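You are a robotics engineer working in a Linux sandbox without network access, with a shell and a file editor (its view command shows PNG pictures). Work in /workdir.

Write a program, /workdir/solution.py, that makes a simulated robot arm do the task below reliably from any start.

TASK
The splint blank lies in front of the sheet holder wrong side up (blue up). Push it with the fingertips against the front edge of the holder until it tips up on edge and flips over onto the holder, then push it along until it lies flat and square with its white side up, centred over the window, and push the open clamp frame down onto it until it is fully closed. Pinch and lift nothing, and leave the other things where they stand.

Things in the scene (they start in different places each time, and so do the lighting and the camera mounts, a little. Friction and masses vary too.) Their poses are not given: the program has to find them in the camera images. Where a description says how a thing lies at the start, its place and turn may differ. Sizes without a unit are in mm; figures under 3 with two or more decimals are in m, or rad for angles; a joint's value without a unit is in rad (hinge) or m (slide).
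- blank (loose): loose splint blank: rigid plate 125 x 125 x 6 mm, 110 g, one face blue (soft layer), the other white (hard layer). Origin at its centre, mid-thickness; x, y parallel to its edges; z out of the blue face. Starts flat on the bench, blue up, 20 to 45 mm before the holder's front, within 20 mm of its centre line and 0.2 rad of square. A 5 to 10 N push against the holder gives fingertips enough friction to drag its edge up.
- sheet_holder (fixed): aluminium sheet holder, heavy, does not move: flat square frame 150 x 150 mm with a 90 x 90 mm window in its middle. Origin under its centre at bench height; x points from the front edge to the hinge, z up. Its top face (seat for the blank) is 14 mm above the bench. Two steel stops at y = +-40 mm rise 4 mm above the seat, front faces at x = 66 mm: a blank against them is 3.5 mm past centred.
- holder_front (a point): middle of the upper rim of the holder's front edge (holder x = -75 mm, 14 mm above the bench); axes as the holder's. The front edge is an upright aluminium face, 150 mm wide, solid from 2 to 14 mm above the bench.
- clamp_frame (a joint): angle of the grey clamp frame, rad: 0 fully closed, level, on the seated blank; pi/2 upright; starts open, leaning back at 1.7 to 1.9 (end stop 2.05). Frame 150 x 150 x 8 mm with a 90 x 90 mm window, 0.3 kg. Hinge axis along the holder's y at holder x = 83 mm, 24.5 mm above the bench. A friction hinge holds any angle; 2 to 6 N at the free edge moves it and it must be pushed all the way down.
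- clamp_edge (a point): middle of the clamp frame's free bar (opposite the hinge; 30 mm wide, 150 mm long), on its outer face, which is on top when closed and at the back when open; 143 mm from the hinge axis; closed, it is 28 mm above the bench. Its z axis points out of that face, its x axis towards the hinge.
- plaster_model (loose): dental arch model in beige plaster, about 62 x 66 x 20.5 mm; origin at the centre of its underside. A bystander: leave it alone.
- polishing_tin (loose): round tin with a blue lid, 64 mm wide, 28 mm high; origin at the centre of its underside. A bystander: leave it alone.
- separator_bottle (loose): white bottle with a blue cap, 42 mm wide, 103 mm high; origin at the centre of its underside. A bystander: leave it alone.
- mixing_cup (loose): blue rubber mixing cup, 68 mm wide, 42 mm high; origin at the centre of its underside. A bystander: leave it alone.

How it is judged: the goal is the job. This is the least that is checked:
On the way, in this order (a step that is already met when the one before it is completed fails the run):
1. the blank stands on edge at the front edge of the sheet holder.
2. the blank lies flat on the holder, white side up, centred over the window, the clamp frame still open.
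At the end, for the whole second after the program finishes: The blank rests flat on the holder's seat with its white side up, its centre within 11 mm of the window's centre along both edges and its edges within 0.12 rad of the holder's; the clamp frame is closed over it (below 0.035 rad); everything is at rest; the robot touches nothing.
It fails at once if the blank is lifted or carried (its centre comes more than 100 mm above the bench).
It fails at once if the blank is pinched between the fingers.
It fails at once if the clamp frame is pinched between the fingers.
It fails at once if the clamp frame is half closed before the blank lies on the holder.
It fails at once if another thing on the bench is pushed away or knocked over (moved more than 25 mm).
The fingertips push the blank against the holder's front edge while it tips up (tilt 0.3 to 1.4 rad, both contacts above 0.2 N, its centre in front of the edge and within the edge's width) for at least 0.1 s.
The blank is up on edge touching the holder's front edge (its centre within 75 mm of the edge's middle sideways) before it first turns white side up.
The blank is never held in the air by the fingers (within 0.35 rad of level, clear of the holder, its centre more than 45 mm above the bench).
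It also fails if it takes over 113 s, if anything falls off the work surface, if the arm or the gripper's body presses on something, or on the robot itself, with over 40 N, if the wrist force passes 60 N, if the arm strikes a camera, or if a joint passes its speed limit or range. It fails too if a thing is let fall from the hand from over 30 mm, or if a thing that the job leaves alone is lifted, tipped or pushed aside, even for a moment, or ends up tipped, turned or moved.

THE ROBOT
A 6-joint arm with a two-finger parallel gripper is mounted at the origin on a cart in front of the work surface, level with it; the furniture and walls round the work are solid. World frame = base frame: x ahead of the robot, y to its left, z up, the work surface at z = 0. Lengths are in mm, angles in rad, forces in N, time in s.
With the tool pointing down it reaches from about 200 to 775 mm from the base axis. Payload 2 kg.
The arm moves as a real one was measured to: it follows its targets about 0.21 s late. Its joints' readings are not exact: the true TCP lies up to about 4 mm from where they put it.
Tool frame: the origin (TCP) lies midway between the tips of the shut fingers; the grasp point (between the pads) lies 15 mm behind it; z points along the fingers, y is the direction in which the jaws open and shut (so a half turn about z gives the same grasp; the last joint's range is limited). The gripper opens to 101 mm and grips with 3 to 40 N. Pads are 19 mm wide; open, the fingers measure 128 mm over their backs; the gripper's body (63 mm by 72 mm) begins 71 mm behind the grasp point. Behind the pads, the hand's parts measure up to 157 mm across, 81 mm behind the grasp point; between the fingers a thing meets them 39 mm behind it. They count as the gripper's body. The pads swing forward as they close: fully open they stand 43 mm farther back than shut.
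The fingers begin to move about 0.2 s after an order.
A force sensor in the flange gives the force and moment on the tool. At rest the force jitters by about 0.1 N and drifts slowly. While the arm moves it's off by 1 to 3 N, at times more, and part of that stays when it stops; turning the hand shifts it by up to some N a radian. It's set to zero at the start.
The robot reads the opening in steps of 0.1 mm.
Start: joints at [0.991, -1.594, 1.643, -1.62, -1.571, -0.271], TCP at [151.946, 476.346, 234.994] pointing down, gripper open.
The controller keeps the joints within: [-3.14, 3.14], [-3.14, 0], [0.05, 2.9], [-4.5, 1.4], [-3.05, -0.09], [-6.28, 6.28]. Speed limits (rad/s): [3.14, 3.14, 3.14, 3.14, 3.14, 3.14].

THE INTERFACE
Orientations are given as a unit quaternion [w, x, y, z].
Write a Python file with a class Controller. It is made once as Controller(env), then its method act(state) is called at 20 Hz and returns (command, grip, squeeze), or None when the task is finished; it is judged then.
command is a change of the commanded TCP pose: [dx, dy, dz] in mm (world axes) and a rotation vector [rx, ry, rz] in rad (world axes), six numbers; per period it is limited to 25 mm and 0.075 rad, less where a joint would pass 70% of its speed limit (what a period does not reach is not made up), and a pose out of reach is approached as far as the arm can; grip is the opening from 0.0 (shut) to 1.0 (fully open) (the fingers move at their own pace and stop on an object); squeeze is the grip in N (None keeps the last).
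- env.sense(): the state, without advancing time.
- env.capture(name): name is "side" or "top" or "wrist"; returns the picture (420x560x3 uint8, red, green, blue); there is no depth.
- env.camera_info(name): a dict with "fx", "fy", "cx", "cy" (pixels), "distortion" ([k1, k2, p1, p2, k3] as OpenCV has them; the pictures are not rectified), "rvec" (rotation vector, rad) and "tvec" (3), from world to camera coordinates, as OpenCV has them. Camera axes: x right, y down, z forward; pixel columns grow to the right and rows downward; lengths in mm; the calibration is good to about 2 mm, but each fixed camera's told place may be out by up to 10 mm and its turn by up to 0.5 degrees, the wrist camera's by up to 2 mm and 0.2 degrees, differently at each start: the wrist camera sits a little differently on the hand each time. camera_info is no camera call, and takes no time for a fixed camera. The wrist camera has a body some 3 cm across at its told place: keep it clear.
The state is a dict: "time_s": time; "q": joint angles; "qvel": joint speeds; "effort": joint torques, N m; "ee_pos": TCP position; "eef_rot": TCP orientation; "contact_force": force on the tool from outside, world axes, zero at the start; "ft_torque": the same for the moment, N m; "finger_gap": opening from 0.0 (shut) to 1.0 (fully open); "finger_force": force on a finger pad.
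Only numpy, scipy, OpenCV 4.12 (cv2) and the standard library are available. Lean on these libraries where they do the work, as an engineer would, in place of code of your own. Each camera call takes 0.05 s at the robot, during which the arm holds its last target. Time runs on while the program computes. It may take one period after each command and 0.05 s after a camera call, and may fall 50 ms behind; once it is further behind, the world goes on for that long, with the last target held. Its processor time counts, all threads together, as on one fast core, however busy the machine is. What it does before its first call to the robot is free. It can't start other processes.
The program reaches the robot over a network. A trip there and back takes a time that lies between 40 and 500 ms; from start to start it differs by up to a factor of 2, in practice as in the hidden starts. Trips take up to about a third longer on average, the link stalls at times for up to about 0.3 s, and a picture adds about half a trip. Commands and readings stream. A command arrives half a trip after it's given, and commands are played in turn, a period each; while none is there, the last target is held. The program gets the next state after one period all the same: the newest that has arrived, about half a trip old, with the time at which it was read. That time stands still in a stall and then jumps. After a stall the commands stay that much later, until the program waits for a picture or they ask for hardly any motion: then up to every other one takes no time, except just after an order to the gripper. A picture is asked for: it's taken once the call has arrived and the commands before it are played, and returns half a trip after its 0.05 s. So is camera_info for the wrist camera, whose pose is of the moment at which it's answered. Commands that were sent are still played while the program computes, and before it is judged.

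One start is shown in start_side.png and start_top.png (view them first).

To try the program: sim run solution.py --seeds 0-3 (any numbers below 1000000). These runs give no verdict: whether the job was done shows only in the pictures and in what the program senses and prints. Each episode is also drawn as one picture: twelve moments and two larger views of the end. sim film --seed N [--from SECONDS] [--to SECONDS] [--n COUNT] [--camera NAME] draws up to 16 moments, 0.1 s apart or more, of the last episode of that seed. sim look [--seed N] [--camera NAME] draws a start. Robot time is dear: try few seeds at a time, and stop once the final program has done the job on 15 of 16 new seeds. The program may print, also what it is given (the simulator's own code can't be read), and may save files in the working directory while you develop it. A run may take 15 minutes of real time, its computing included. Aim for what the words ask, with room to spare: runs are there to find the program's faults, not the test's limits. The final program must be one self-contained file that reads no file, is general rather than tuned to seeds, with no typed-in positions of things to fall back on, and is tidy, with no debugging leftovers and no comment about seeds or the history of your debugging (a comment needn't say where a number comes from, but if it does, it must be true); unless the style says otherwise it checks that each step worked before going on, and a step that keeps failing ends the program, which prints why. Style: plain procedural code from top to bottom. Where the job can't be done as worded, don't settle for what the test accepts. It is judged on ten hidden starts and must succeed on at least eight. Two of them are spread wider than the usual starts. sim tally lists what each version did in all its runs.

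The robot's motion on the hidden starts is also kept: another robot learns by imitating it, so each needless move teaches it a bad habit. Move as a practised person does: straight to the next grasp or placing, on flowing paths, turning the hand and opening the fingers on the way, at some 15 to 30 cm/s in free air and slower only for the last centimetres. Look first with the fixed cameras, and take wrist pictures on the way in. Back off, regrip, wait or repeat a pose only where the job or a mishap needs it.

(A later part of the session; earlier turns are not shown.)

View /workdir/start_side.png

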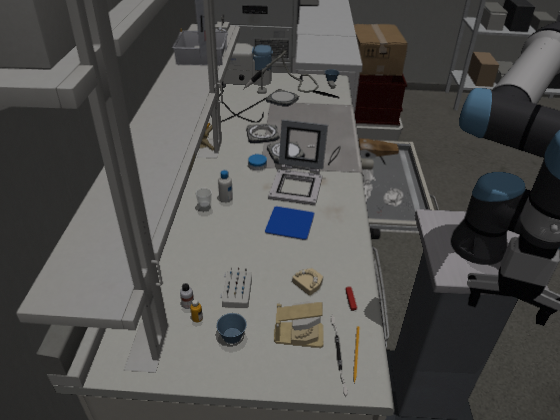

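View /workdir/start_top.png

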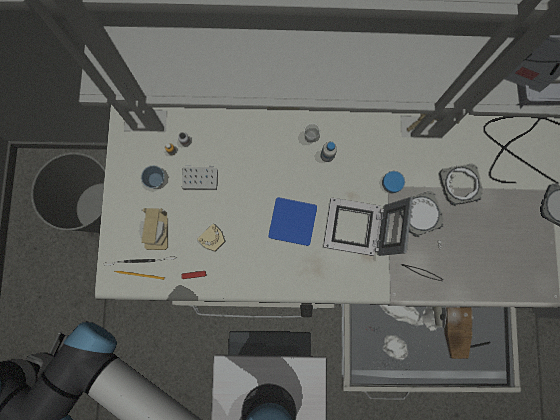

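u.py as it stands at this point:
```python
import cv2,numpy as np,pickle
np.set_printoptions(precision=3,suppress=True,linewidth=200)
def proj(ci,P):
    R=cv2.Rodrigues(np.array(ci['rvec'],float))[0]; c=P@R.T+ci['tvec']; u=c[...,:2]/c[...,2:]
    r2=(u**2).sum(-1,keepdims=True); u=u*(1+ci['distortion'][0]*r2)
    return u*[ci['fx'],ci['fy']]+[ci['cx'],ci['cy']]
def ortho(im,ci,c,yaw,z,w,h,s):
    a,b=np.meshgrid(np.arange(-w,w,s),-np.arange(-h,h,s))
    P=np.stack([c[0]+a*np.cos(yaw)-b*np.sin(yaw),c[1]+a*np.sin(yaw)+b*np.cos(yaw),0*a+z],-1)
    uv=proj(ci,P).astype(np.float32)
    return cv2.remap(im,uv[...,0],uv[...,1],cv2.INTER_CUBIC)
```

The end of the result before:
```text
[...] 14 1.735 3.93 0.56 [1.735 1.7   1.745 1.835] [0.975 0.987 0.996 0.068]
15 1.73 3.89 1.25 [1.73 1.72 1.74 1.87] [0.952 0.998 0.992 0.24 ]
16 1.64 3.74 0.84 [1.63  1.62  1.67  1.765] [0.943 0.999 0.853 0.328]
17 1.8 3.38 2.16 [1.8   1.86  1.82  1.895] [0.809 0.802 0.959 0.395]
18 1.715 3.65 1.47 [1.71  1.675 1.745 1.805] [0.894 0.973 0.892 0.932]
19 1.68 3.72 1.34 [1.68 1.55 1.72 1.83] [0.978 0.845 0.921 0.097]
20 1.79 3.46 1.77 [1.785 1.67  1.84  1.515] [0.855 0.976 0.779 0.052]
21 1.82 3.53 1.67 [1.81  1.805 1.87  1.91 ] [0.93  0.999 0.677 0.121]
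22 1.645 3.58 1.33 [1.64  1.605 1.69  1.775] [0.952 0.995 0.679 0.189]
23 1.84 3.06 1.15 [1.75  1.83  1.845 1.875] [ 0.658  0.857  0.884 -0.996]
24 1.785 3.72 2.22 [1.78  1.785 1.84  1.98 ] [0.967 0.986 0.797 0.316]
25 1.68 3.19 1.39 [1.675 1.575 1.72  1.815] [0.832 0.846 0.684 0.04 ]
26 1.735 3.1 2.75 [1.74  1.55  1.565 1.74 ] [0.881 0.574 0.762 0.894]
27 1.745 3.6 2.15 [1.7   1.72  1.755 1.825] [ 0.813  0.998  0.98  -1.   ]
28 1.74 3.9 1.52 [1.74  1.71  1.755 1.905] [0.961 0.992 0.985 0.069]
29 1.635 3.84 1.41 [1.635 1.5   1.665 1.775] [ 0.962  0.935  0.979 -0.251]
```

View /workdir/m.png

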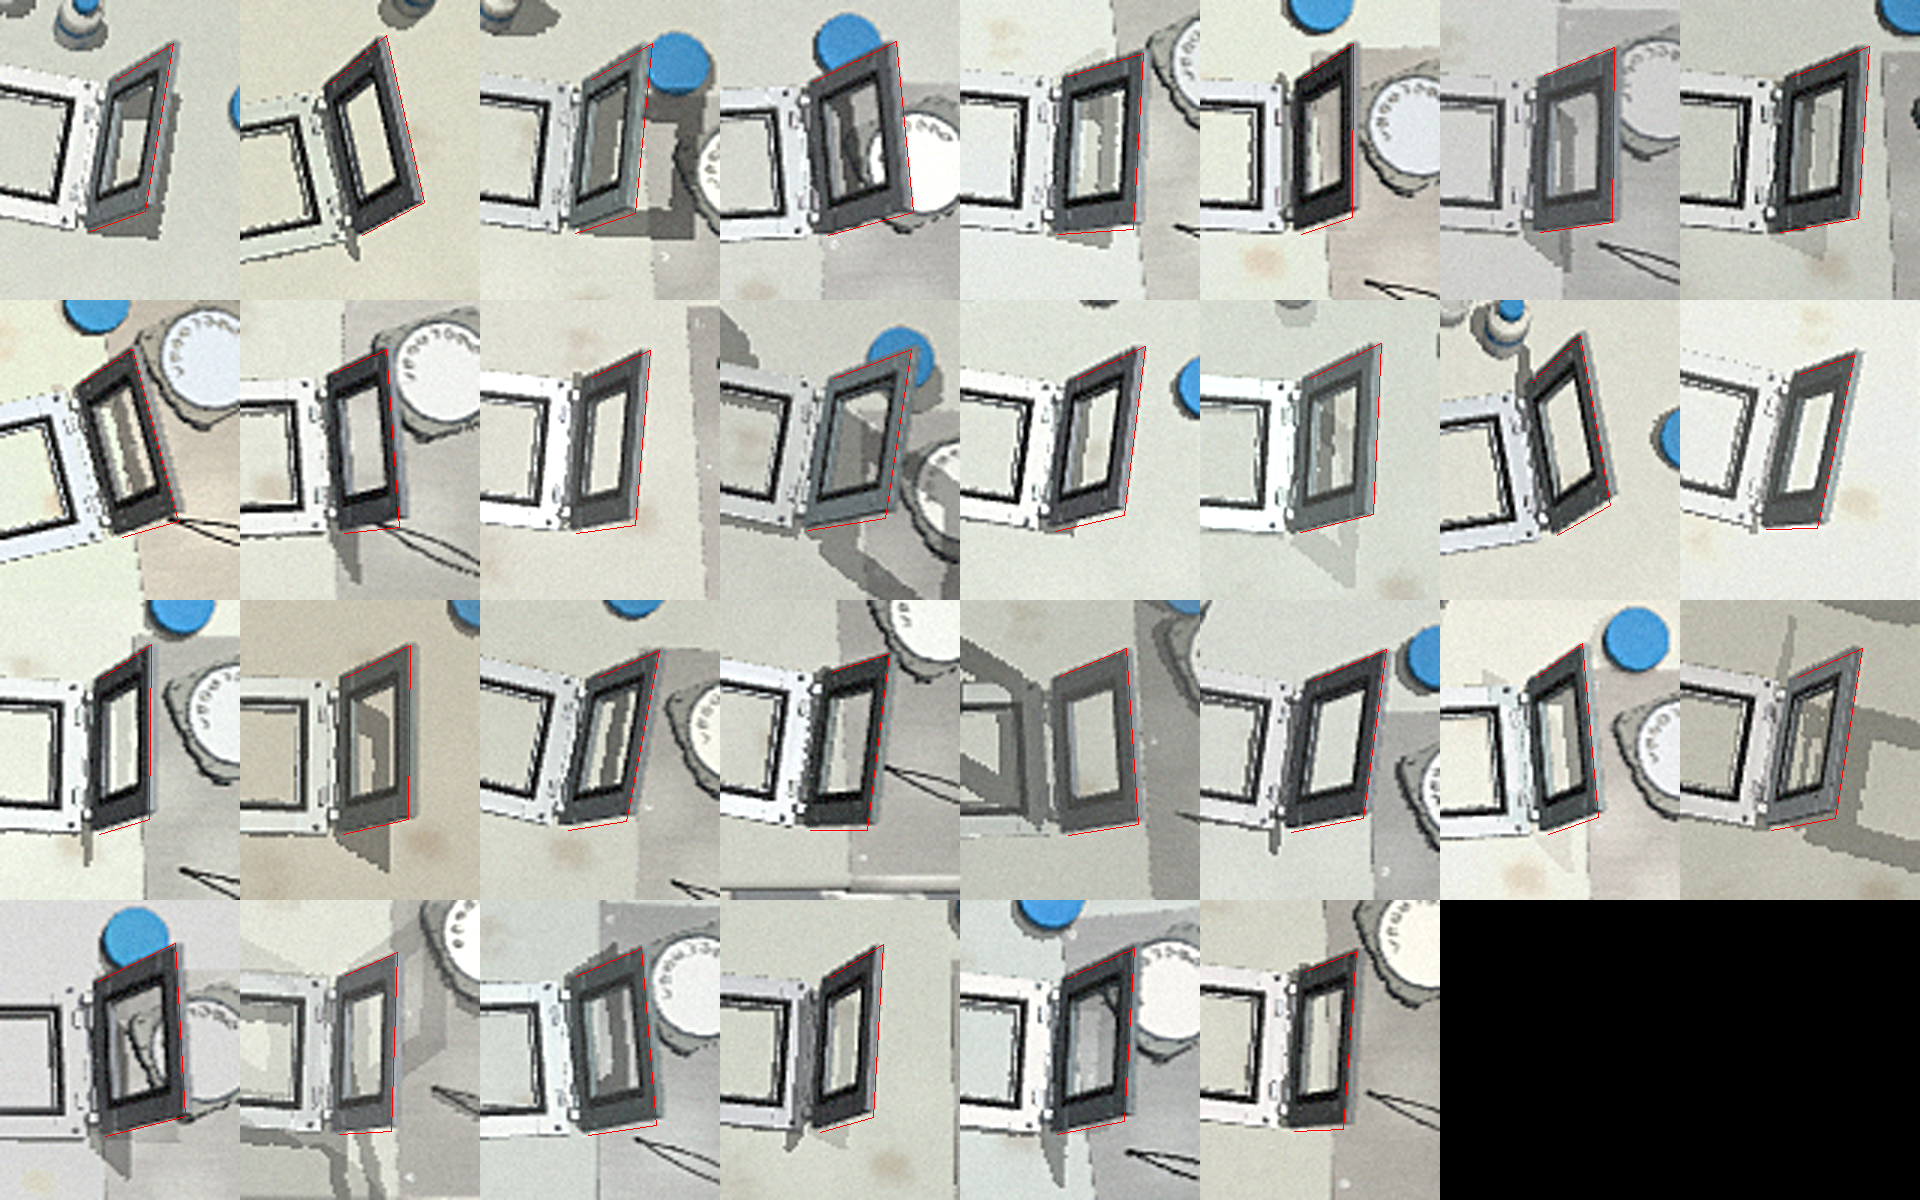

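```bash
cd /workdir; cat > solution.py <<'E'
"""Flip the splint blank onto the sheet holder, centre it and close the clamp frame.

All pushing is done with the shut fingertips, the hand pointing down and the wrist camera
trailing. Lengths are in mm, angles in rad, forces in N. A pose on the bench is (x, y, yaw);
a hand pose is (x, y, z, yaw), its yaw being the direction in which the fingertips push.
"""
from types import SimpleNamespace

import cv2
import numpy as np
from scipy.ndimage import map_coordinates
from scipy.interpolate import BPoly
from scipy.optimize import least_squares
from scipy.spatial.transform import Rotation

# The things
BLANK, THICK = 125.0, 6.0
HALF = BLANK / 2
CORNER = 58.0                       # from the middle of the blank's edge to where its corner bears
FRONT, SEAT = -75.0, 14.0           # the holder's front face and top face
GASKET_OUT, GASKET_IN = 55.0, 47.5  # half widths of the dark ring round the window
HINGE_X, HINGE_Z = 83.0, 24.5
CLAMP_REACH, CLAMP_OUT, CLAMP_IN = 158.0, 3.5, -4.5  # free edge and faces, from the hinge axis

# The robot
PERIOD = 0.05
TIP = 10.0           # from the TCP to the fingertips' pushing face
LEVER = 0.327        # from the force sensor to the fingertips, m
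STIFFNESS = 6.0      # arm and blank together, N/mm
LAG_SHRINK = 0.01    # the lagging arm runs a circle smaller by this times (turn rate)^2
FREE_SPEED = 280.0

# The job
STANDOFF = 8.0       # the fingertips come down this far from the edge they will push
SKIM = 1.2           # their height over the bench while they push
PRESS = 9.0          # push against the holder while the blank tips up
CENTRED, SQUARE = 6.0, 0.06
TRIES = 3


class Failure(Exception):
    """A step did not work and the job cannot go on."""


# ---------------------------------------------------------------- geometry

def wrap(angle, period=2 * np.pi):
    return (angle + period / 2) % period - period / 2


def place(pose, x, y, z):
    """World points from points given in the frame of a bench pose."""
    x, y, z = np.broadcast_arrays(x, y, z)
    c, s = np.cos(pose[2]), np.sin(pose[2])
    return np.stack([pose[0] + c * x - s * y, pose[1] + s * x + c * y, z], -1).astype(float)


def local(pose, point):
    """x and y of a world point in the frame of a bench pose."""
    c, s = np.cos(pose[2]), np.sin(pose[2])
    dx, dy = point[0] - pose[0], point[1] - pose[1]
    return np.array([c * dx + s * dy, c * dy - s * dx])


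def moved(pose, x, y, turn=0.0):
    """A bench pose shifted and turned in its own frame."""
    return np.array([*place(pose, x, y, 0)[:2], pose[2] + turn])


def relative(holder, blank):
    """The blank's pose in the holder's frame, by the edge that is nearest to square."""
    return np.array([*local(holder, blank), wrap(blank[2] - holder[2], np.pi / 2)])


def hand_at(pose, x, y, z):
    """The hand pose at a point of a bench pose's frame, facing along its x axis."""
    return np.append(place(pose, x, y, z), pose[2])


def on_clamp(holder, angle, radius, y, out):
    """World points of the clamp frame: radius from the hinge, out towards its outer face."""
    return place(holder, HINGE_X - radius * np.cos(angle) + out * np.sin(angle), y,
                 HINGE_Z + radius * np.sin(angle) + out * np.cos(angle))


# ---------------------------------------------------------------- vision

def make_view(picture, info):
    """A picture with its camera: turn takes camera axes to world axes, eye is its place."""
    turn = Rotation.from_rotvec(info["rvec"]).inv()
    matrix = np.array([[info["fx"], 0, info["cx"]], [0, info["fy"], info["cy"]], [0, 0, 1]])
    return SimpleNamespace(picture=picture, matrix=matrix, distortion=np.asarray(info["distortion"]),
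                           turn=turn, eye=-turn.apply(info["tvec"]))


def sample(image, view, points):
    """The image's values where the view shows the world points."""
    rays = view.turn.inv().apply(points.reshape(-1, 3) - view.eye)
    flat = rays[:, :2] / rays[:, 2:]
    flat *= 1 + view.distortion[0] * np.sum(flat ** 2, 1, keepdims=True)
    pixels = flat * np.diag(view.matrix)[:2] + view.matrix[:2, 2]
    return map_coordinates(image, pixels.T[::-1], order=1, mode="nearest").reshape(points.shape[:-1])


def unproject(view, pixels, z):
    """The world points at height z that the pixels show."""
    flat = cv2.undistortPoints(pixels.astype(float), view.matrix, view.distortion)[:, 0]
    rays = view.turn.apply(np.c_[flat, np.ones(len(flat))])
    return view.eye + rays * (z - view.eye[2]) / rays[:, 2:]


def blueness(view):
    red, _, blue = cv2.split(view.picture.astype(np.float32))
    return (blue - red) / (blue + red + 20)


def brightness(view):
    """Logarithmic, so that an edge is as strong in shadow as in light."""
    return np.log(view.picture.astype(np.float32).mean(2) + 10)


def fit_square(image, view, pose, half, z, reach, min_step):
    """Refine the pose of a level square that is higher in the image than its surroundings.

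    Its edges are sought within reach of where the pose puts them. None if they are not there.
    """
    across = np.arange(-reach, reach + 0.1, 0.25)
    points, sides = [], []
    for side in range(4):
        frame = moved(pose, 0, 0, side * np.pi / 2)
        along = np.linspace(12 - half, half - 12, 24)
        profiles = sample(image, view, place(frame, half + across, along[:, None], z))
        for y, drop in zip(along, profiles[:, :-8] - profiles[:, 8:]):
            if drop.max() > min_step:
                near = abs(np.arange(len(drop)) - drop.argmax()) < 12
                weight = np.clip(drop - drop.max() / 2, 0, None) * near
                points.append(place(frame, half + np.average(across[4:-4], weights=weight), y, z))
                sides.append(side)
    if len(points) < 30:
        return None
    points, sides = np.array(points), np.array(sides)

    def misfit(p):
        normal = p[2] + sides * np.pi / 2
        return (points[:, 0] - p[0]) * np.cos(normal) + (points[:, 1] - p[1]) * np.sin(normal) - p[3]

    fit = least_squares(misfit, [*pose, half], loss="cauchy", f_scale=0.5)
    support = np.bincount(sides[abs(fit.fun) < 1.2], minlength=4)
    return fit.x[:3] if np.sort(support)[1] >= 6 and abs(fit.x[3] - half) < 3.5 else None


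def find_blue_blank(view):
    """Pose of the blank lying blue side up on the bench, or None."""
    blue = blueness(view)
    outlines, _ = cv2.findContours((blue > 0.22).astype(np.uint8), cv2.RETR_EXTERNAL, cv2.CHAIN_APPROX_NONE)
    for outline in sorted(outlines, key=cv2.contourArea, reverse=True)[:8]:
        outline = unproject(view, outline, THICK)[:, :2].astype(np.float32)
        centre, size, degrees = cv2.minAreaRect(outline)
        if max(abs(np.array(size) - BLANK)) < 14 and cv2.contourArea(outline) > 0.8 * BLANK ** 2:
            return fit_square(blue, view, np.array([*centre, np.radians(degrees)]), HALF, THICK, 7, 0.05)
    return None


def find_holder(view, blank):
    """Pose of the holder, by its dark ring, sought off each of the blank's four edges; or None."""
    dark = -brightness(view)
    cell, margin = 3.0, 69.0
    ticks = abs(np.arange(-margin, margin + 1, cell))
    off_ring = abs(np.maximum(ticks, ticks[:, None]) - (GASKET_OUT + GASKET_IN) / 2)
    ring = np.clip(((GASKET_OUT - GASKET_IN) / 2 - off_ring) / cell + 0.5, 0, 1).astype(np.float32)
    xs, ys = np.arange(55, 290, cell), np.arange(-150, 150, cell)
    best_score, best = 0.5, None
    for turn in (np.arange(4)[:, None] * np.pi / 2 + np.linspace(-0.42, 0.42, 13)).ravel():
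        frame = moved(blank, 0, 0, turn)
        plan = sample(dark, view, place(frame, xs, ys[:, None], SEAT))
        _, score, _, (i, j) = cv2.minMaxLoc(cv2.matchTemplate(plan, ring, cv2.TM_CCOEFF_NORMED))
        if score > best_score:
            best_score, best = score, moved(frame, xs[i] + margin, ys[j] + margin)
    return None if best is None else fit_square(dark, view, best, GASKET_OUT, SEAT, 6, 0.1)


def find_clamp_angle(view, holder):
    """Angle of the open clamp frame, by the outline of its dark inner face."""
    light = brightness(view)
    angles = np.arange(1.5, 2.06, 0.005)
    spread = np.linspace(-1, 1, 25)

    def edge(inside, outside):
        inside, outside = (sample(light, view, on_clamp(holder, angles[:, None], *p)) for p in (inside, outside))
        return np.tanh((outside - inside) / 0.3).mean(1)

    y = 70 * spread
    score = 2 * edge((CLAMP_REACH, y, CLAMP_IN - 2.5), (CLAMP_REACH, y, CLAMP_IN + 2.5))
    score += abs(edge((CLAMP_REACH, y, CLAMP_OUT - 2.5), (CLAMP_REACH, y, CLAMP_OUT + 2.5)))
    radius = CLAMP_REACH - 40 + 38 * spread
    for side in (-1, 1):
        score += edge((radius, 72 * side, CLAMP_IN), (radius, 78 * side, CLAMP_IN))
    return angles[score.argmax()]


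def find_white_blank(view, holder, guess):
    """Pose of the blank lying white side up on the holder, or None."""
    light = brightness(view)
    along = np.linspace(-50, 50, 21)
    shifts = np.arange(-28, 28.1, 0.5)
    best_score, best = -1, None
    for turn in np.arange(-0.16, 0.161, 0.01):
        frame = np.array([guess[0], guess[1], holder[2] + turn])
        scores = []
        for side in range(4):
            edge = moved(frame, 0, 0, side * np.pi / 2)
            across = HALF + np.arange(-29, 29.1, 0.5)
            profiles = sample(light, view, place(edge, across, along[:, None], SEAT + THICK))
            scores.append(np.tanh((profiles[:, :-4] - profiles[:, 4:]) / 0.05).mean(0))
        in_x, in_y = scores[0] + scores[2][::-1], scores[1] + scores[3][::-1]
        if in_x.max() + in_y.max() > best_score:
            best_score = in_x.max() + in_y.max()
            best = moved(frame, shifts[in_x.argmax()], shifts[in_y.argmax()])
    return best


# ---------------------------------------------------------------- moving and sensing

def tool_turn(state):
    return Rotation.from_quat(np.roll(state["eef_rot"], -1))


def tip_force(arm):
    """Force on the fingertips; the pad reading is free of the wrist sensor's drift."""
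    return 2 * arm.state["finger_force"]


def step(arm, pose):
    """Command one period."""
    change = pose - arm.pose
    arm.pose = np.array(pose, float)
    arm.state = yield np.r_[change[:3], 0, 0, change[3]], arm.grip, None


def hold(arm, seconds):
    for _ in range(round(seconds / PERIOD)):
        yield from step(arm, arm.pose)


def ease(length, speed, ramp):
    """Shares of a way done after each period, with soft ramps at both ends."""
    speeds = np.convolve(np.ones(max(1, int(np.ceil(length / speed / PERIOD)))),
                         np.hanning(round(ramp / PERIOD) + 2)[1:-1])
    return np.cumsum(speeds) / speeds.sum()


def glide(arm, *poses, speed=FREE_SPEED, ramp=0.5):
    """Move to the last pose along a Bezier curve that the others shape."""
    curve = BPoly(np.array([arm.pose, *poses])[:, None], [0, 1])
    knots = np.linspace(0, 1, 200)
    way = np.linalg.norm(np.diff(curve(knots), axis=0) * [1, 1, 1, 250], axis=1)
    way = np.r_[0, np.cumsum(way)]
    for share in ease(way[-1], speed, ramp):
        yield from step(arm, curve(np.interp(share * way[-1], way, knots)))


def feel(arm, direction, force, speed, lead, limit):
    """Creep along a direction until the fingertips feel the force; False if they never do.

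    The command stays within lead of the arm's last known place, which bounds the force
    however late the readings are.
    """
    start, sent = arm.pose, 0.0
    for _ in range(round((3 * limit / speed + 2) / PERIOD)):
        if tip_force(arm) > force:
            return True
        reached = (arm.state["ee_pos"] - start[:3]) @ direction
        sent = max(sent, min(sent + speed * PERIOD, max(reached, 0) + lead, limit))
        yield from step(arm, start + np.append(sent * direction, 0))
    return False


def look(arm):
    """A wrist view from where the arm comes to rest."""
    yield from hold(arm, 0.25)
    picture = arm.env.capture("wrist")
    arm.state = arm.env.sense()
    hand, mount = tool_turn(arm.state), arm.mount
    return SimpleNamespace(picture=picture, matrix=mount.matrix, distortion=mount.distortion,
                           turn=hand * mount.turn, eye=arm.state["ee_pos"] + hand.apply(mount.eye))


# ---------------------------------------------------------------- the steps of the job

def survey(env):
    """Holder, blank and clamp angle from the top camera."""
    for _ in range(TRIES):
        view = make_view(env.capture("top"), env.camera_info("top"))
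        blank = find_blue_blank(view)
        holder = None if blank is None else find_holder(view, blank)
        if holder is not None:
            return holder, blank, find_clamp_angle(view, holder)
    raise Failure("the top camera does not show the blank in front of the holder")


def start_arm(env):
    """The arm's record: commanded pose and grip, last state, wrist camera in the tool frame."""
    mount = make_view(None, env.camera_info("wrist"))
    state = env.sense()
    hand = tool_turn(state)
    mount.turn, mount.eye = hand.inv() * mount.turn, hand.inv().apply(mount.eye - state["ee_pos"])
    ahead = hand.apply([-1, 0, 0])
    pose = np.append(state["ee_pos"], np.arctan2(ahead[1], ahead[0]))
    return SimpleNamespace(env=env, state=state, pose=pose, grip=1.0, mount=mount)


def look_closer(arm, holder, blank):
    """Go over the blank's rear edge and find holder and blank again, between the open fingers."""
    arm.grip = 1.0
    lie = relative(holder, blank)
    blank = moved(holder, *lie)
    yield from glide(arm, hand_at(blank, -HALF - 10, 0, 200))
    for _ in range(TRIES):
        view = yield from look(arm)
        blank = find_blue_blank(view)
        if blank is None:
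            continue
        seen = np.array([*(blank[:2] - moved(holder, *lie)[:2] + holder[:2]), holder[2]])
        for reach in (9, 4):
            if seen is not None:
                seen = fit_square(-brightness(view), view, seen, GASKET_OUT, SEAT, reach, 0.15)
        if seen is not None:
            # This view of the holder is a slanting one: the top camera judges its distance better.
            holder = moved(seen, local(seen, blank)[0] - lie[0], 0)
            return holder, moved(holder, *relative(holder, blank))
    raise Failure("the wrist camera does not show the blank in front of the holder")


def touch_bench(arm, pose):
    """Come down at the pose's place with the fingers shut; the bench's height as the arm reads it."""
    arm.grip = 0.0
    yield from glide(arm, np.r_[pose[:2], 70, pose[3]], np.r_[pose[:2], 4.5, pose[3]], speed=220)
    if not (yield from feel(arm, np.array([0, 0, -1.0]), 0.5, speed=4, lead=1.6, limit=11)):
        raise Failure("the fingertips did not find the bench")
    return arm.state["ee_pos"][2] + 0.02 * tip_force(arm)


def push_to_holder(arm, holder, blank):
    """Push the blank square against the holder's front. Returns holder, blank and bench height.

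    The blank is first slid without turning, slanting towards the centre line, until a corner
    meets the holder. It is then swung square about that corner.
    """
    _, offset, skew = relative(holder, blank)
    corner = np.array([HALF, -np.sign(skew) * CORNER])
    gap = FRONT - local(holder, place(blank, *corner, 0))[0]
    slant = np.clip(-(offset + HALF * skew) / max(gap, 1) - skew, -0.35, 0.35)
    side = -HALF * slant  # pushing here, the force runs through the blank's centre
    ahead = place((0, 0, blank[2]), 1, slant, 0)
    travel = gap / local((0, 0, holder[2]), ahead)[0]

    def behind(distance, z):
        return hand_at(blank, -HALF - TIP + distance, side + distance * slant, z)

    bench = yield from touch_bench(arm, behind(-STANDOFF, 0))
    height = bench + SKIM
    arm.moment = arm.state["ft_torque"]
    yield from glide(arm, behind(-STANDOFF, height), speed=30, ramp=0.05)
    yield from glide(arm, behind(travel - 4, height), speed=50, ramp=0.3)
    arm.moment = arm.state["ft_torque"]
    if not (yield from feel(arm, ahead / np.linalg.norm(ahead), 2.0, speed=5, lead=2.2, limit=14)):
        raise Failure("the blank did not come up against the holder")

    touching = np.append(arm.state["ee_pos"][:2], blank[2])
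    arm_to_corner = corner + [HALF + TIP, -side]
    pivot = moved(touching, *arm_to_corner)
    depth = PRESS / 2 / STIFFNESS
    for share in ease(BLANK * abs(skew), 40, 0.3):
        depth += 0.0075 * np.clip(PRESS - tip_force(arm), -10, 5)
        frame = moved(pivot, 0, 0, -skew * share)
        yield from step(arm, hand_at(frame, depth - arm_to_corner[0], -arm_to_corner[1], height))
    return bench, side


def side_force(arm, holder):
    """Force on the fingertips along the holder's y axis, from the moment, which drifts little."""
    return local((0, 0, holder[2]), arm.state["ft_torque"] - arm.moment)[0] / LEVER


def trim(arm, holder):
    """This period's give, into the blank and sideways, for a steady and straight push."""
    return 0.0075 * np.array([np.clip(PRESS - tip_force(arm), -10, 6), np.clip(side_force(arm, holder), -8, 8)])


def tip_over(arm, holder, bench):
    """Press the blank against the holder and take its edge up and over on an arc."""
    yield from hold(arm, 0.3)
    for count in range(80):
        if count >= 4 and abs(tip_force(arm) - PRESS) < 3 and abs(side_force(arm, holder)) < 2:
            break
        yield from step(arm, arm.pose + np.append(place((0, 0, holder[2]), *(1.5 * trim(arm, holder)), 0), 0))
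    x, y = local(holder, arm.state["ee_pos"])
    holder = moved(holder, x - 0.04 * tip_force(arm) + TIP + BLANK - FRONT, 0)
    x, y = local(holder, arm.pose)
    give = np.array([x + TIP + BLANK - FRONT, y])

    tilts = 1.9 * ease(1.9, 0.7, 0.7)
    for tilt, rate in zip(tilts, np.gradient(tilts, PERIOD)):
        if tilt < 1.6:
            give += trim(arm, holder)
        length = BLANK * (1 + LAG_SHRINK * rate ** 2) - give[0] * np.interp(tilt, [1.7, 1.9], [1, -1])
        sin, cos = np.sin(tilt), np.cos(tilt)
        if tilt < np.pi / 2:  # the fingertips' corner bears on the blank's end face
            x, z = -length * cos - (THICK - SKIM) * sin, length * sin + SKIM * cos
        else:                 # their ends bear on its white edge, as it leans over the holder's rim
            x, z = -length * cos - THICK * sin + SKIM + SEAT * cos / sin, length * sin - THICK * cos
        yield from step(arm, hand_at(holder, FRONT + x - TIP, give[1], bench + z))
    return holder


def slide_home(arm, holder, blank, bench):
    """Push the blank along the seat to the window's centre, from behind or else from a side."""
    x, y, skew = relative(holder, blank)
    blank = moved(holder, x, y, skew)
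    height = bench + SEAT + THICK / 2
    if -x > CENTRED or abs(y) < CENTRED:
        slant = np.clip(-y / max(-x, 1), -0.6, 0.6)
        side = -HALF * slant
        start = hand_at(blank, -HALF - TIP - STANDOFF, side - STANDOFF * slant, height)
        touch = hand_at(blank, -HALF - TIP, side, height)
        end = hand_at(holder, -HALF - TIP, y - x * slant + side, height)
        goal = moved(holder, 0, y - x * slant)
    else:
        start = hand_at(blank, 0, np.sign(y) * (HALF + TIP + STANDOFF), height)
        touch = hand_at(blank, 0, np.sign(y) * (HALF + TIP), height)
        end = hand_at(holder, x, np.sign(y) * (HALF + TIP), height)
        goal = moved(holder, x, 0)
    above = start + [0, 0, 60, 0]
    yield from glide(arm, above, above, start, speed=200)
    yield from glide(arm, touch, end, speed=55, ramp=0.3)
    back = end + 0.25 * (start - end) + [0, 0, 25, 0]
    yield from glide(arm, back, hand_at(holder, -10, 0, bench + 150), speed=220)
    return goal


def close_clamp(arm, holder, angle, bench):
    """Go over the clamp frame, bring it down on an arc and press it home."""
    def fingertips(at):
        point = on_clamp(holder, at, CLAMP_REACH - 13, 0, CLAMP_OUT) + [0, 0, bench]
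        return np.append(point + place((0, 0, holder[2]), TIP, 0, 0), holder[2])

    first, last = angle + 0.09, 0.02
    top = bench + HINGE_Z + CLAMP_REACH
    behind = local(holder, fingertips(first))[0]
    yield from glide(arm, hand_at(holder, 40, 0, top + 35), hand_at(holder, behind + 10, 0, top + 40),
                     hand_at(holder, behind + 10, 0, top + 10), fingertips(first))
    for share in ease((first - last) * CLAMP_REACH, 170, 0.6):
        yield from step(arm, fingertips(first + share * (last - first)))
    yield from feel(arm, np.array([0, 0, -1.0]), 14, speed=5, lead=1.8, limit=8)
    left_open = (arm.state["ee_pos"][2] - fingertips(0)[2]) / CLAMP_REACH
    yield from glide(arm, arm.pose + [0, 0, 60, 0], speed=200, ramp=0.4)
    return left_open


def run(env):
    holder, blank, angle = survey(env)
    arm = start_arm(env)
    holder[2] = arm.pose[3] + wrap(holder[2] - arm.pose[3])
    holder, blank = yield from look_closer(arm, holder, blank)
    print("lie", relative(holder, blank), "clamp", angle)
    bench, side = yield from push_to_holder(arm, holder, blank)
    before = holder
    holder = yield from tip_over(arm, holder, bench)
    print("bench", bench, "holder shift", local(before, holder))
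    blank = moved(holder, -37, local(holder, arm.pose)[1] - side)
    yield from glide(arm, hand_at(holder, -35, local(holder, arm.pose)[1], bench + 135), ramp=0.3)
    for _ in range(TRIES):
        view = yield from look(arm)
        guess = blank
        blank = find_white_blank(view, holder, blank)
        x, y, skew = relative(holder, blank)
        print("expected", relative(holder, guess), "seen", relative(holder, blank))
        if max(abs(x), abs(y)) < CENTRED and abs(skew) < SQUARE:
            break
        blank = yield from slide_home(arm, holder, blank, bench)
    print("left open", (yield from close_clamp(arm, holder, angle, bench)))
    yield from hold(arm, 0.3)


class Controller:
    def __init__(self, env):
        self.job = run(env)
        self.started = False

    def act(self, state):
        try:
            command = self.job.send(state if self.started else None)
            self.started = True
            return command
        except StopIteration:
            return None
        except Failure as failure:
            print("Stopped:", failure)
            return None
E
cat > devtail.py <<'E'

import pickle, sys, os
np.set_printoptions(precision=3, suppress=True)
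LOG, VIEWS = [], []
_step, _look, _C, _fw, _fh = step, look, Controller, find_white_blank, find_clamp_angle
def step(arm, pose):
    f = sys._getframe(1); names = []
    while f and f.f_code.co_name != 'act':
        names.append(f.f_code.co_name); f = f.f_back
    yield from _step(arm, pose)
    LOG.append(('/'.join(names[::-1][1:]), arm.pose.copy(), arm.state))
def look(arm):
    v = yield from _look(arm); VIEWS.append(('wrist', v, arm.state)); return v
def find_white_blank(view, holder, guess):
    r = _fw(view, holder, guess); VIEWS.append(('white', view, holder, guess, r)); return r
def find_clamp_angle(view, holder):
    r = _fh(view, holder); VIEWS.append(('top', view, holder.copy(), r)); return r
class Controller(_C):
    def act(self, state):
        r = None
        try:
            if np.linalg.norm(state['contact_force']) > 50: print('DEV ABORT')
            else: r = super().act(state)
        finally:
            if r is None:
                h = VIEWS[0][2]; name = 'd/run_%d_%d.pkl' % (round(h[0]), round(-h[1]))
                pickle.dump((LOG, VIEWS), open(name, 'wb')); print(name)
        return r
E
cat > show.py <<'E'
import sys; from u import *; import solution as S
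log,views=pickle.load(open(sys.argv[1],'rb')); H=[v for v in views if v[0]=='white']; H=H[0][2] if H else views[0][2]
Rz=S.Rotation.from_euler('z',-H[2]); n=int(sys.argv[2]); last=None
for i,(tag,P,st) in enumerate(log):
    if (tag!=last or i%n==0) and any(k in tag for k in sys.argv[3:]):
        print('%-32s %.2f'%(tag[-32:],st['time_s']),np.r_[S.local(H,P),P[2]].round(1),round(P[3]-H[2],2),np.r_[S.local(H,st['ee_pos']),st['ee_pos'][2]].round(1),Rz.apply(st['contact_force']).round(0),(Rz.apply(st['ft_torque'])/[.327,.327,1]).round(2),round(2*st['finger_force'],1))
    last=tag
E
cat solution.py devtail.py > dev.py; sim run dev.py --seeds 9
```

```text
seed 9: stopped at 11.10 s: the force at the wrist passed 60 N (11.1 s, 0.18 s of it while the program computed)
  peaks (forces smoothed over 0.04 s; joint_speed as a share of its limit): {'wrist_N': 61.47, 'joint_speed': 0.31}
  printed:
    lie [-163.821   16.463    0.167] clamp 1.7099999999999955
    DEV ABORT
    d/run_478_245.pkl
seed 9 drawn, picture: /workdir/pics/film_4_9.png
1 run
```

```bash
cd /workdir; python3 show.py d/run_478_245.pkl 2 touch push tip; sim film --seed 9 --from 7.5 --to 11.1 --n 9 --camera wrist
```

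View /workdir/pics/film_4_9.png

```text
push_to_holder/touch_bench/glide 3.73 [-235.2    3.2  199.8] -6.11 [-235.5    3.   200. ] [-2. -0. -0.] [ 0.01 -0.07 -0.02] 0.0
push_to_holder/touch_bench/glide 3.77 [-235.3    3.2  199.1] -6.11 [-235.4    3.1  200. ] [-1. -0. -1.] [-0.   -0.07 -0.02] 0.0
push_to_holder/touch_bench/glide 3.88 [-235.6    3.8  193.8] -6.11 [-235.2    3.1  200. ] [-1.  0. -1.] [ 0.02 -0.05 -0.01] 0.0
push_to_holder/touch_bench/glide 3.98 [-236.3    5.   181. ] -6.11 [-235.2    3.2  199.9] [-1.  0. -0.] [ 0.01 -0.07 -0.02] 0.0
push_to_holder/touch_bench/glide 4.08 [-237.3    6.8  161.9] -6.11 [-235.3    3.4  198.5] [-2.  1. -0.] [-0.01 -0.06 -0.01] 0.0
push_to_holder/touch_bench/glide 4.17 [-238.3    8.6  140.4] -6.11 [-235.5    3.9  193.8] [-2. -0.  1.] [-0.04 -0.05 -0.01] 0.0
push_to_holder/touch_bench/glide 4.27 [-239.3   10.4  118.7] -6.11 [-235.9    4.9  184.9] [-1.  0.  0.] [-0.07 -0.03 -0.01] 0.0
push_to_holder/touch_bench/glide 4.38 [-240.3   12.    97. ] -6.1 [-236.6    6.7  168.5] [-2. -0.  0.] [-0.01 -0.03 -0.02] 0.0
push_to_holder/touch_bench/glide 4.47 [-241.1   13.5   75.3] -6.1 [-237.5    8.5  149.6] [-3.  1. -1.] [-0.04 -0.03 -0.01] 0.0
push_to_holder/touch_bench/glide 4.58 [-241.7   14.6   53.5] -6.1 [-238.5   10.3  129. ] [-3.  0. -0.] [ 0.05 -0.06 -0.02] 0.0
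push_to_holder/touch_bench/glide 4.65 [-242.2   15.5   32.6] -6.1 [-239.1   11.5  113.5] [-2.  0. -0.] [ 0.03 -0.04 -0.02] 0.0
push_to_holder/touch_bench/glide 4.77 [-242.4   15.9   16.2] -6.1 [-240.1   13.3   89.2] [-0.  0. -0.] [ 0.01 -0.07 -0.01] 0.0
push_to_holder/touch_bench/glide 4.85 [-242.5   16.     7.3] -6.1 [-240.7   14.4   71.4] [-1.  0. -0.] [ 0.02 -0.07 -0.01] 0.0
push_to_holder/touch_bench/glide 4.97 [-242.5   16.     4.7] -6.1 [-241.4   15.5   47.1] [-1.  0. -0.] [ 0.04 -0.06 -0.02] 0.0
push_to_holder/touch_bench/feel  5.08 [-242.5   16.     4.3] -6.1 [-242.    15.9   28. ] [-2.  0. -0.] [-0.02 -0.05 -0.01] 0.0
push_to_holder/touch_bench/feel  5.17 [-242.5   16.     3.9] -6.1 [-242.2   15.9   16.8] [-2. -0. -0.] [-0.01 -0.09 -0.01] 0.0
push_to_holder/touch_bench/feel  5.28 [-242.5   16.     3.5] -6.1 [-242.4   15.9    9.4] [-1. -0. -0.] [-0.02 -0.04 -0.02] 0.0
push_to_holder/touch_bench/feel  5.38 [-242.5   16.     3.1] -6.1 [-242.4   15.9    6.4] [-1.  0. -1.] [ 0.01 -0.03 -0.02] 0.0
push_to_holder/touch_bench/feel  5.47 [-242.5   16.     2.9] -6.1 [-242.5   16.     4.9] [-1.  0. -1.] [ 0.03 -0.02 -0.01] 0.0
push_to_holder/touch_bench/feel  5.57 [-242.5   16.     2.8] -6.1 [-242.5   16.     4.1] [-1.  0. -0.] [-0.01 -0.04 -0.01] 0.0
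push_to_holder/touch_bench/feel  5.67 [-242.5   16.     2.4] -6.1 [-242.5   16.     3.5] [-1.  0. -0.] [ 0.02 -0.02 -0.01] 0.0
push_to_holder/touch_bench/feel  5.78 [-242.5   16.     2. ] -6.1 [-242.5   16.     3.1] [-1.  0. -0.] [-0.04 -0.05 -0.01] 0.0
push_to_holder/touch_bench/feel  5.88 [-242.5   16.     1.6] -6.1 [-242.5   16.     2.9] [-1. -0. -1.] [-0.01 -0.05 -0.01] 0.0
push_to_holder/touch_bench/feel  5.97 [-242.5   16.     1.2] -6.1 [-242.5   16.     2.6] [-2. -0. -0.] [ 0.02 -0.03 -0.02] 0.0
push_to_holder/touch_bench/feel  6.08 [-242.5   16.     0.8] -6.1 [-242.5   16.     2.2] [-1. -0. -0.] [-0.   -0.05 -0.01] 0.0
push_to_holder/touch_bench/feel  6.17 [-242.5   16.     0.5] -6.1 [-242.5   16.     1.8] [-1. -0. -0.] [-0.01 -0.06 -0.02] 0.0
push_to_holder/touch_bench/feel  6.28 [-242.5   16.     0.1] -6.1 [-242.5   16.     1.4] [-1.  0. -1.] [ 0.03 -0.03 -0.01] 0.0
push_to_holder/glide             6.38 [-242.5   16.     1.3] -6.1 [-242.5   16.1    1.3] [-3. -5. 11.] [-4.7   1.91 -0.02] 11.9
push_to_holder/glide             6.47 [-242.4   16.     2.7] -6.1 [-242.5   16.1    1.2] [-4. -8. 21.] [-8.7   3.38 -0.  ] 21.0
push_to_holder/glide             6.56 [-240.6   15.7    2.7] -6.1 [-242.4   16.2    1.2] [ -5. -11.  26.] [-11.38   4.31  -0.01] 26.7
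push_to_holder/glide             6.67 [-236.5   15.     2.7] -6.1 [-242.5   16.     1.4] [-1. -1.  0.] [-0.76  0.1  -0.01] 0.7
push_to_holder/glide             6.78 [-231.6   14.3    2.7] -6.1 [-242.2   16.     2. ] [-1. -0. -1.] [ 0.05  0.01 -0.02] 0.0
push_to_holder/glide             6.88 [-226.8   13.5    2.7] -6.1 [-241.    15.8    2.4] [-2. -0. -0.] [ 0.02  0.08 -0.02] 0.0
push_to_holder/glide             6.96 [-222.6   12.8    2.7] -6.1 [-238.8   15.4    2.5] [-1.  0. -0.] [ 0.01  0.01 -0.01] 0.0
push_to_holder/glide             7.05 [-220.9   12.6    2.7] -6.1 [-235.4   14.9    2.6] [-2.  0. -0.] [-0.08  0.08 -0.02] 0.1
push_to_holder/feel              7.17 [-220.5   12.5    2.7] -6.1 [-229.9   14.     2.6] [-1.  0. -1.] [ 0.05  0.22 -0.01] 0.3
push_to_holder/feel              7.27 [-220.    12.4    2.7] -6.1 [-226.1   13.4    2.6] [-2.  0. -1.] [ 0.07  0.15 -0.02] 0.3
push_to_holder/feel              7.36 [-219.5   12.4    2.7] -6.1 [-223.4   13.     2.6] [-1. -0. -1.] [ 0.04  0.17 -0.01] 0.3
push_to_holder/feel              7.47 [-219.    12.3    2.7] -6.1 [-221.6   12.7    2.6] [-2. -0. -1.] [ 0.03  0.19 -0.02] 0.3
push_to_holder/feel              7.58 [-218.6   12.2    2.7] -6.1 [-220.6   12.5    2.6] [-2. -0. -0.] [ 0.05  0.24 -0.01] 0.3
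push_to_holder/feel              7.67 [-218.2   12.1    2.7] -6.1 [-220.    12.4    2.6] [-2.  0. -1.] [ 0.06  0.22 -0.02] 0.3
push_to_holder/feel              7.76 [-217.7   12.1    2.7] -6.1 [-219.5   12.3    2.7] [-2.  0. -1.] [ 0.04  0.25 -0.01] 0.3
push_to_holder/feel              7.88 [-217.2   12.     2.7] -6.1 [-218.9   12.2    2.6] [-2.  0. -1.] [ 0.01  0.25 -0.01] 0.3
push_to_holder/feel              7.97 [-216.7   11.9    2.7] -6.1 [-218.5   12.2    2.6] [-2.  0. -1.] [ 0.04  0.29 -0.01] 0.3
push_to_holder/feel              8.07 [-216.2   11.8    2.7] -6.1 [-218.1   12.1    2.6] [-1.  0. -1.] [ 0.04  0.29 -0.01] 0.3
push_to_holder/feel              8.18 [-215.7   11.8    2.7] -6.1 [-217.7   12.1    2.6] [-3. -0. -1.] [ 0.51  1.44 -0.03] 1.3
push_to_holder/feel              8.28 [-215.3   11.7    2.7] -6.1 [-217.2   12.     2.6] [-3.  0. -1.] [ 0.61  1.57 -0.02] 1.5
push_to_holder/feel              8.38 [-214.8   11.6    2.7] -6.1 [-216.7   11.9    2.7] [-3. -0. -1.] [ 0.6   1.49 -0.03] 1.4
push_to_holder/feel              8.47 [-214.3   11.5    2.7] -6.1 [-216.3   11.9    2.6] [-3.  0. -1.] [ 0.59  1.48 -0.03] 1.3
push_to_holder/feel              8.57 [-213.9   11.5    2.7] -6.1 [-215.8   11.8    2.7] [-3.  0. -1.] [ 0.57  1.36 -0.03] 1.3
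push_to_holder/feel              8.68 [-213.4   11.4    2.7] -6.1 [-215.3   11.7    2.6] [-3.  0. -1.] [ 0.55  1.29 -0.03] 1.2
push_to_holder/feel              8.78 [-212.9   11.3    2.7] -6.1 [-214.8   11.6    2.6] [-3.  1. -0.] [ 0.54  1.18 -0.02] 1.2
push_to_holder/feel              8.86 [-212.4   11.2    2.7] -6.1 [-214.4   11.6    2.6] [-3.  1. -1.] [ 0.51  1.15 -0.02] 1.1
push_to_holder/feel              8.97 [-212.    11.2    2.7] -6.1 [-213.9   11.5    2.6] [-3.  1. -1.] [ 0.48  1.12 -0.03] 1.1
push_to_holder/feel              9.07 [-211.5   11.1    2.7] -6.1 [-213.4   11.4    2.7] [-3.  0. -1.] [ 0.47  1.06 -0.02] 1.0
push_to_holder/feel              9.18 [-211.    11.     2.7] -6.1 [-212.9   11.3    2.6] [-3.  1.  0.] [ 0.45  0.96 -0.02] 1.0
push_to_holder/feel              9.27 [-210.5   10.9    2.7] -6.1 [-212.5   11.3    2.6] [-2.  0. -0.] [ 0.43  0.96 -0.03] 1.0
push_to_holder/feel              9.38 [-210.    10.9    2.7] -6.1 [-211.9   11.2    2.6] [-3.  0. -1.] [ 0.44  0.93 -0.02] 0.9
push_to_holder/feel              9.45 [-209.6   10.8    2.7] -6.1 [-211.6   11.1    2.6] [-2.  0. -1.] [ 0.43  0.89 -0.01] 0.9
push_to_holder/feel              9.57 [-209.2   10.7    2.7] -6.1 [-211.    11.     2.6] [-2.  1. -0.] [ 0.39  0.88 -0.01] 0.9
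push_to_holder/feel              9.68 [-208.7   10.6    2.7] -6.1 [-210.5   10.9    2.7] [-3.  0. -0.] [ 0.43  0.85 -0.02] 0.8
push_to_holder/feel              9.78 [-208.2   10.6    2.7] -6.1 [-210.    10.9    2.7] [-2.  0. -0.] [ 0.4   0.8  -0.03] 0.8
push_to_holder/feel              9.88 [-207.7   10.5    2.7] -6.1 [-209.6   10.8    2.6] [-2.  0. -0.] [ 0.39  0.8  -0.02] 0.8
push_to_holder/feel              9.97 [-207.2   10.4    2.7] -6.1 [-209.1   10.7    2.7] [-2.  0. -1.] [ 0.39  0.8  -0.02] 0.8
push_to_holder/feel              10.07 [-206.9   10.4    2.7] -6.1 [-208.6   10.6    2.7] [-2.  0. -1.] [ 0.42  0.79 -0.02] 0.8
push_to_holder/feel              10.17 [-206.9   10.4    2.7] -6.1 [-208.2   10.6    2.6] [-2. -0. -0.] [ 0.36  0.73 -0.02] 0.8
push_to_holder/feel              10.28 [-206.9   10.4    2.7] -6.1 [-207.8   10.5    2.6] [-4.  1. -0.] [ 0.69  2.42 -0.03] 2.5
push_to_holder                   10.32 [-206.9   10.8    2.7] -6.1 [-207.7   10.5    2.6] [-5.  1. -0.] [ 0.84  3.23 -0.04] 3.3
push_to_holder                   10.38 [-206.7   11.3    2.7] -6.11 [-207.6   10.5    2.6] [-5.  1. -0.] [ 0.91  3.82 -0.04] 3.8
push_to_holder                   10.47 [-205.5   14.1    2.7] -6.13 [-207.6   10.5    2.6] [-6.  1. -0.] [ 0.95  4.4  -0.06] 4.4
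push_to_holder                   10.57 [-203.7   18.4    2.7] -6.16 [-207.5   10.5    2.6] [-7.  0.  0.] [ 0.41  4.74 -0.06] 4.8
push_to_holder                   10.67 [-201.7   22.7    2.7] -6.19 [-207.5   10.9    2.5] [-8. -2.  2.] [-2.2   6.19 -0.09] 6.3
push_to_holder                   10.78 [-199.6   26.9    2.7] -6.22 [-207.2   12.5    2.3] [-14.  -7.   8.] [-6.82 12.74 -0.2 ] 12.9
push_to_holder                   10.87 [-197.5   31.     2.7] -6.25 [-206.7   15.3    2.3] [-21.  -9.  13.] [-9.46 19.61 -0.28] 20.0
push_to_holder                   10.97 [-196.2   33.6    2.7] -6.27 [-206.2   19.     2.1] [-33. -16.  23.] [-16.2   32.14  -0.44] 32.6
picture: /workdir/pics/part_1_9.png
```

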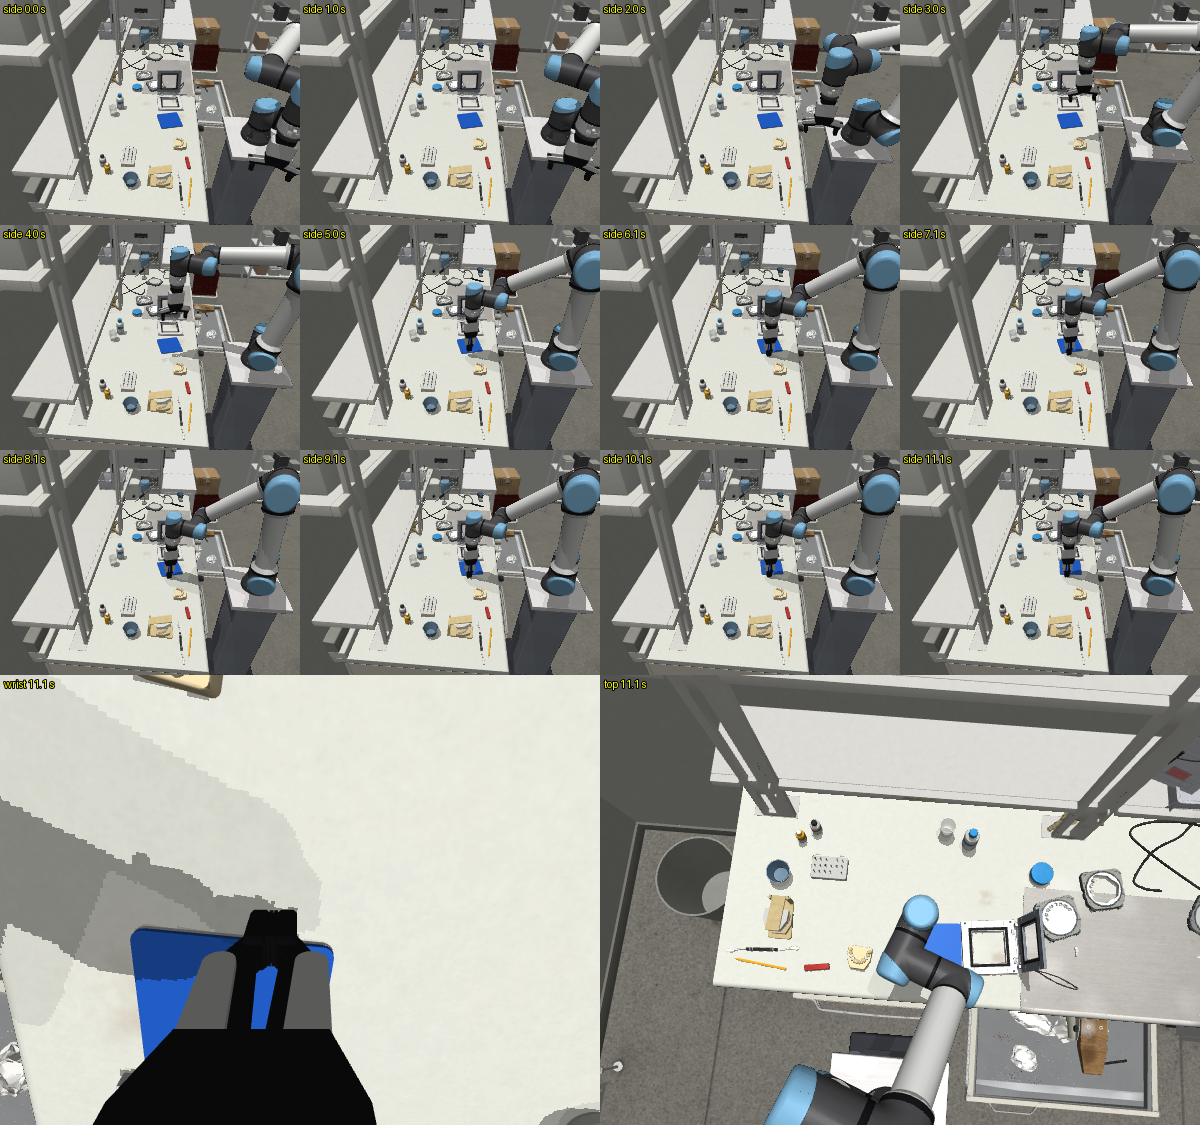

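```bash
cd /workdir; python3 - <<'E'
s=open('solution.py').read()
a=s.index("def push_to_holder"); b=s.index("def side_force")
s=s[:a]+'''def plan_push(holder, blank, goal_x, max_slant, max_side):
    """A straight push on the blank's rear edge that takes its centre to goal_x in the holder's frame.

    The push slants towards the centre line, and acts so far off the edge's middle that the
    blank turns square on the way. Returns, in the holder's frame, where the fingertips start
    and end, and the y at which the blank should arrive.
    """
    x, y, skew = lie = relative(holder, blank)
    travel = max(goal_x - x, 1.0)
    shift = np.clip(-y, -max_slant * travel, max_slant * travel)
    turning = GYRATION ** 2 * skew / travel
    turning -= np.clip(turning, -TIP, TIP)  # a skew edge meets the fingertips' corner first
    side = np.clip(turning - HALF * shift / travel, -max_side, max_side)
    touch = place(lie, -HALF, side, 0)[:2] - [TIP * (1 + abs(skew)), 0]
    end = np.array([goal_x - HALF - TIP, y + shift + side])
    start = touch - STANDOFF * (end - touch) / max(end[0] - touch[0], STANDOFF)
    return start, end, y + shift


def push_to_holder(arm, holder, blank):
    """Push the blank square against the holder's front. Returns its y there and the bench's height."""
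    start, end, offset = plan_push(holder, blank, FRONT - HALF, max_slant=0.45, max_side=25)
    bench = yield from touch_bench(arm, hand_at(holder, *start, 0))
    yield from glide(arm, hand_at(holder, *start, bench + SKIM), speed=30, ramp=0.05)
    yield from glide(arm, hand_at(holder, end[0] - 3.5, end[1], bench + SKIM), speed=50, ramp=0.4)
    arm.moment = arm.state["ft_torque"]
    if not (yield from feel(arm, place((0, 0, holder[2]), 1, 0, 0), 3.0, speed=5, lead=2.2, limit=12)):
        raise Failure("the blank did not come up against the holder")
    return offset, bench


'''+s[b:]
s=s.replace("CORNER = 58.0                       # from the middle of the blank's edge to where its corner bears\n","GYRATION = 80.0                     # the blank's resistance to turning as it slides, as a radius\n")
s=s.replace("speed=4, lead=1.6, limit=11","speed=3.5, lead=1.3, limit=11")
s=s.replace("""        slant = np.clip(-y / max(-x, 1), -0.6, 0.6)
        side = -HALF * slant
        start = hand_at(blank, -HALF - TIP - STANDOFF, side - STANDOFF * slant, height)
        touch = hand_at(blank, -HALF - TIP, side, height)
        end = hand_at(holder, -HALF - TIP, y - x * slant + side, height)
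        goal = moved(holder, 0, y - x * slant)
""","""        start, end, offset = plan_push(holder, blank, 0, max_slant=0.55, max_side=40)
        start, end = hand_at(holder, *start, height), hand_at(holder, *end, height)
        goal = moved(holder, 0, offset)
""")
s=s.replace("        touch = hand_at(blank, 0, np.sign(y) * (HALF + TIP), height)\n","").replace("glide(arm, touch, end,","glide(arm, end,")
s=s.replace("bench, side = yield from push_to_holder","offset, bench = yield from push_to_holder").replace("blank = moved(holder, -37, local(holder, arm.pose)[1] - side)","blank = moved(holder, -37, offset)")
s=s.replace("yield from glide(arm, hand_at(blank, -HALF - 10, 0, 200))","yield from glide(arm, hand_at(holder, lie[0] - HALF - 10, lie[1] / 2, 200))").replace("    blank = moved(holder, *lie)\n    yield","    yield")
open('solution.py','w').write(s)
E
sed -i 's/> 50: print/> 45: print/' devtail.py
cat solution.py devtail.py > dev.py; sim run dev.py --seeds 9
```

```text
seed 9: ran (31.67 s, 0.18 s of it while the program computed)
  peaks (forces smoothed over 0.04 s; joint_speed as a share of its limit): {'wrist_N': 32.24, 'joint_speed': 0.29}
  printed:
    lie [-163.821   16.585    0.167] clamp 1.7099999999999955
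    bench 1.4491631635133795 holder shift [-1.428  0.   ]
    expected [-37.     4.74   0.  ] seen [-39.    10.24   0.  ]
    expected [0. 0. 0.] seen [1.  9.5 0. ]
    expected [1. 0. 0.] seen [ 0.59   9.005 -0.01 ]
    left open 0.0011499387753753007
    d/run_478_245.pkl
seed 9 drawn, picture: /workdir/pics/film_5_9.png
1 run
```

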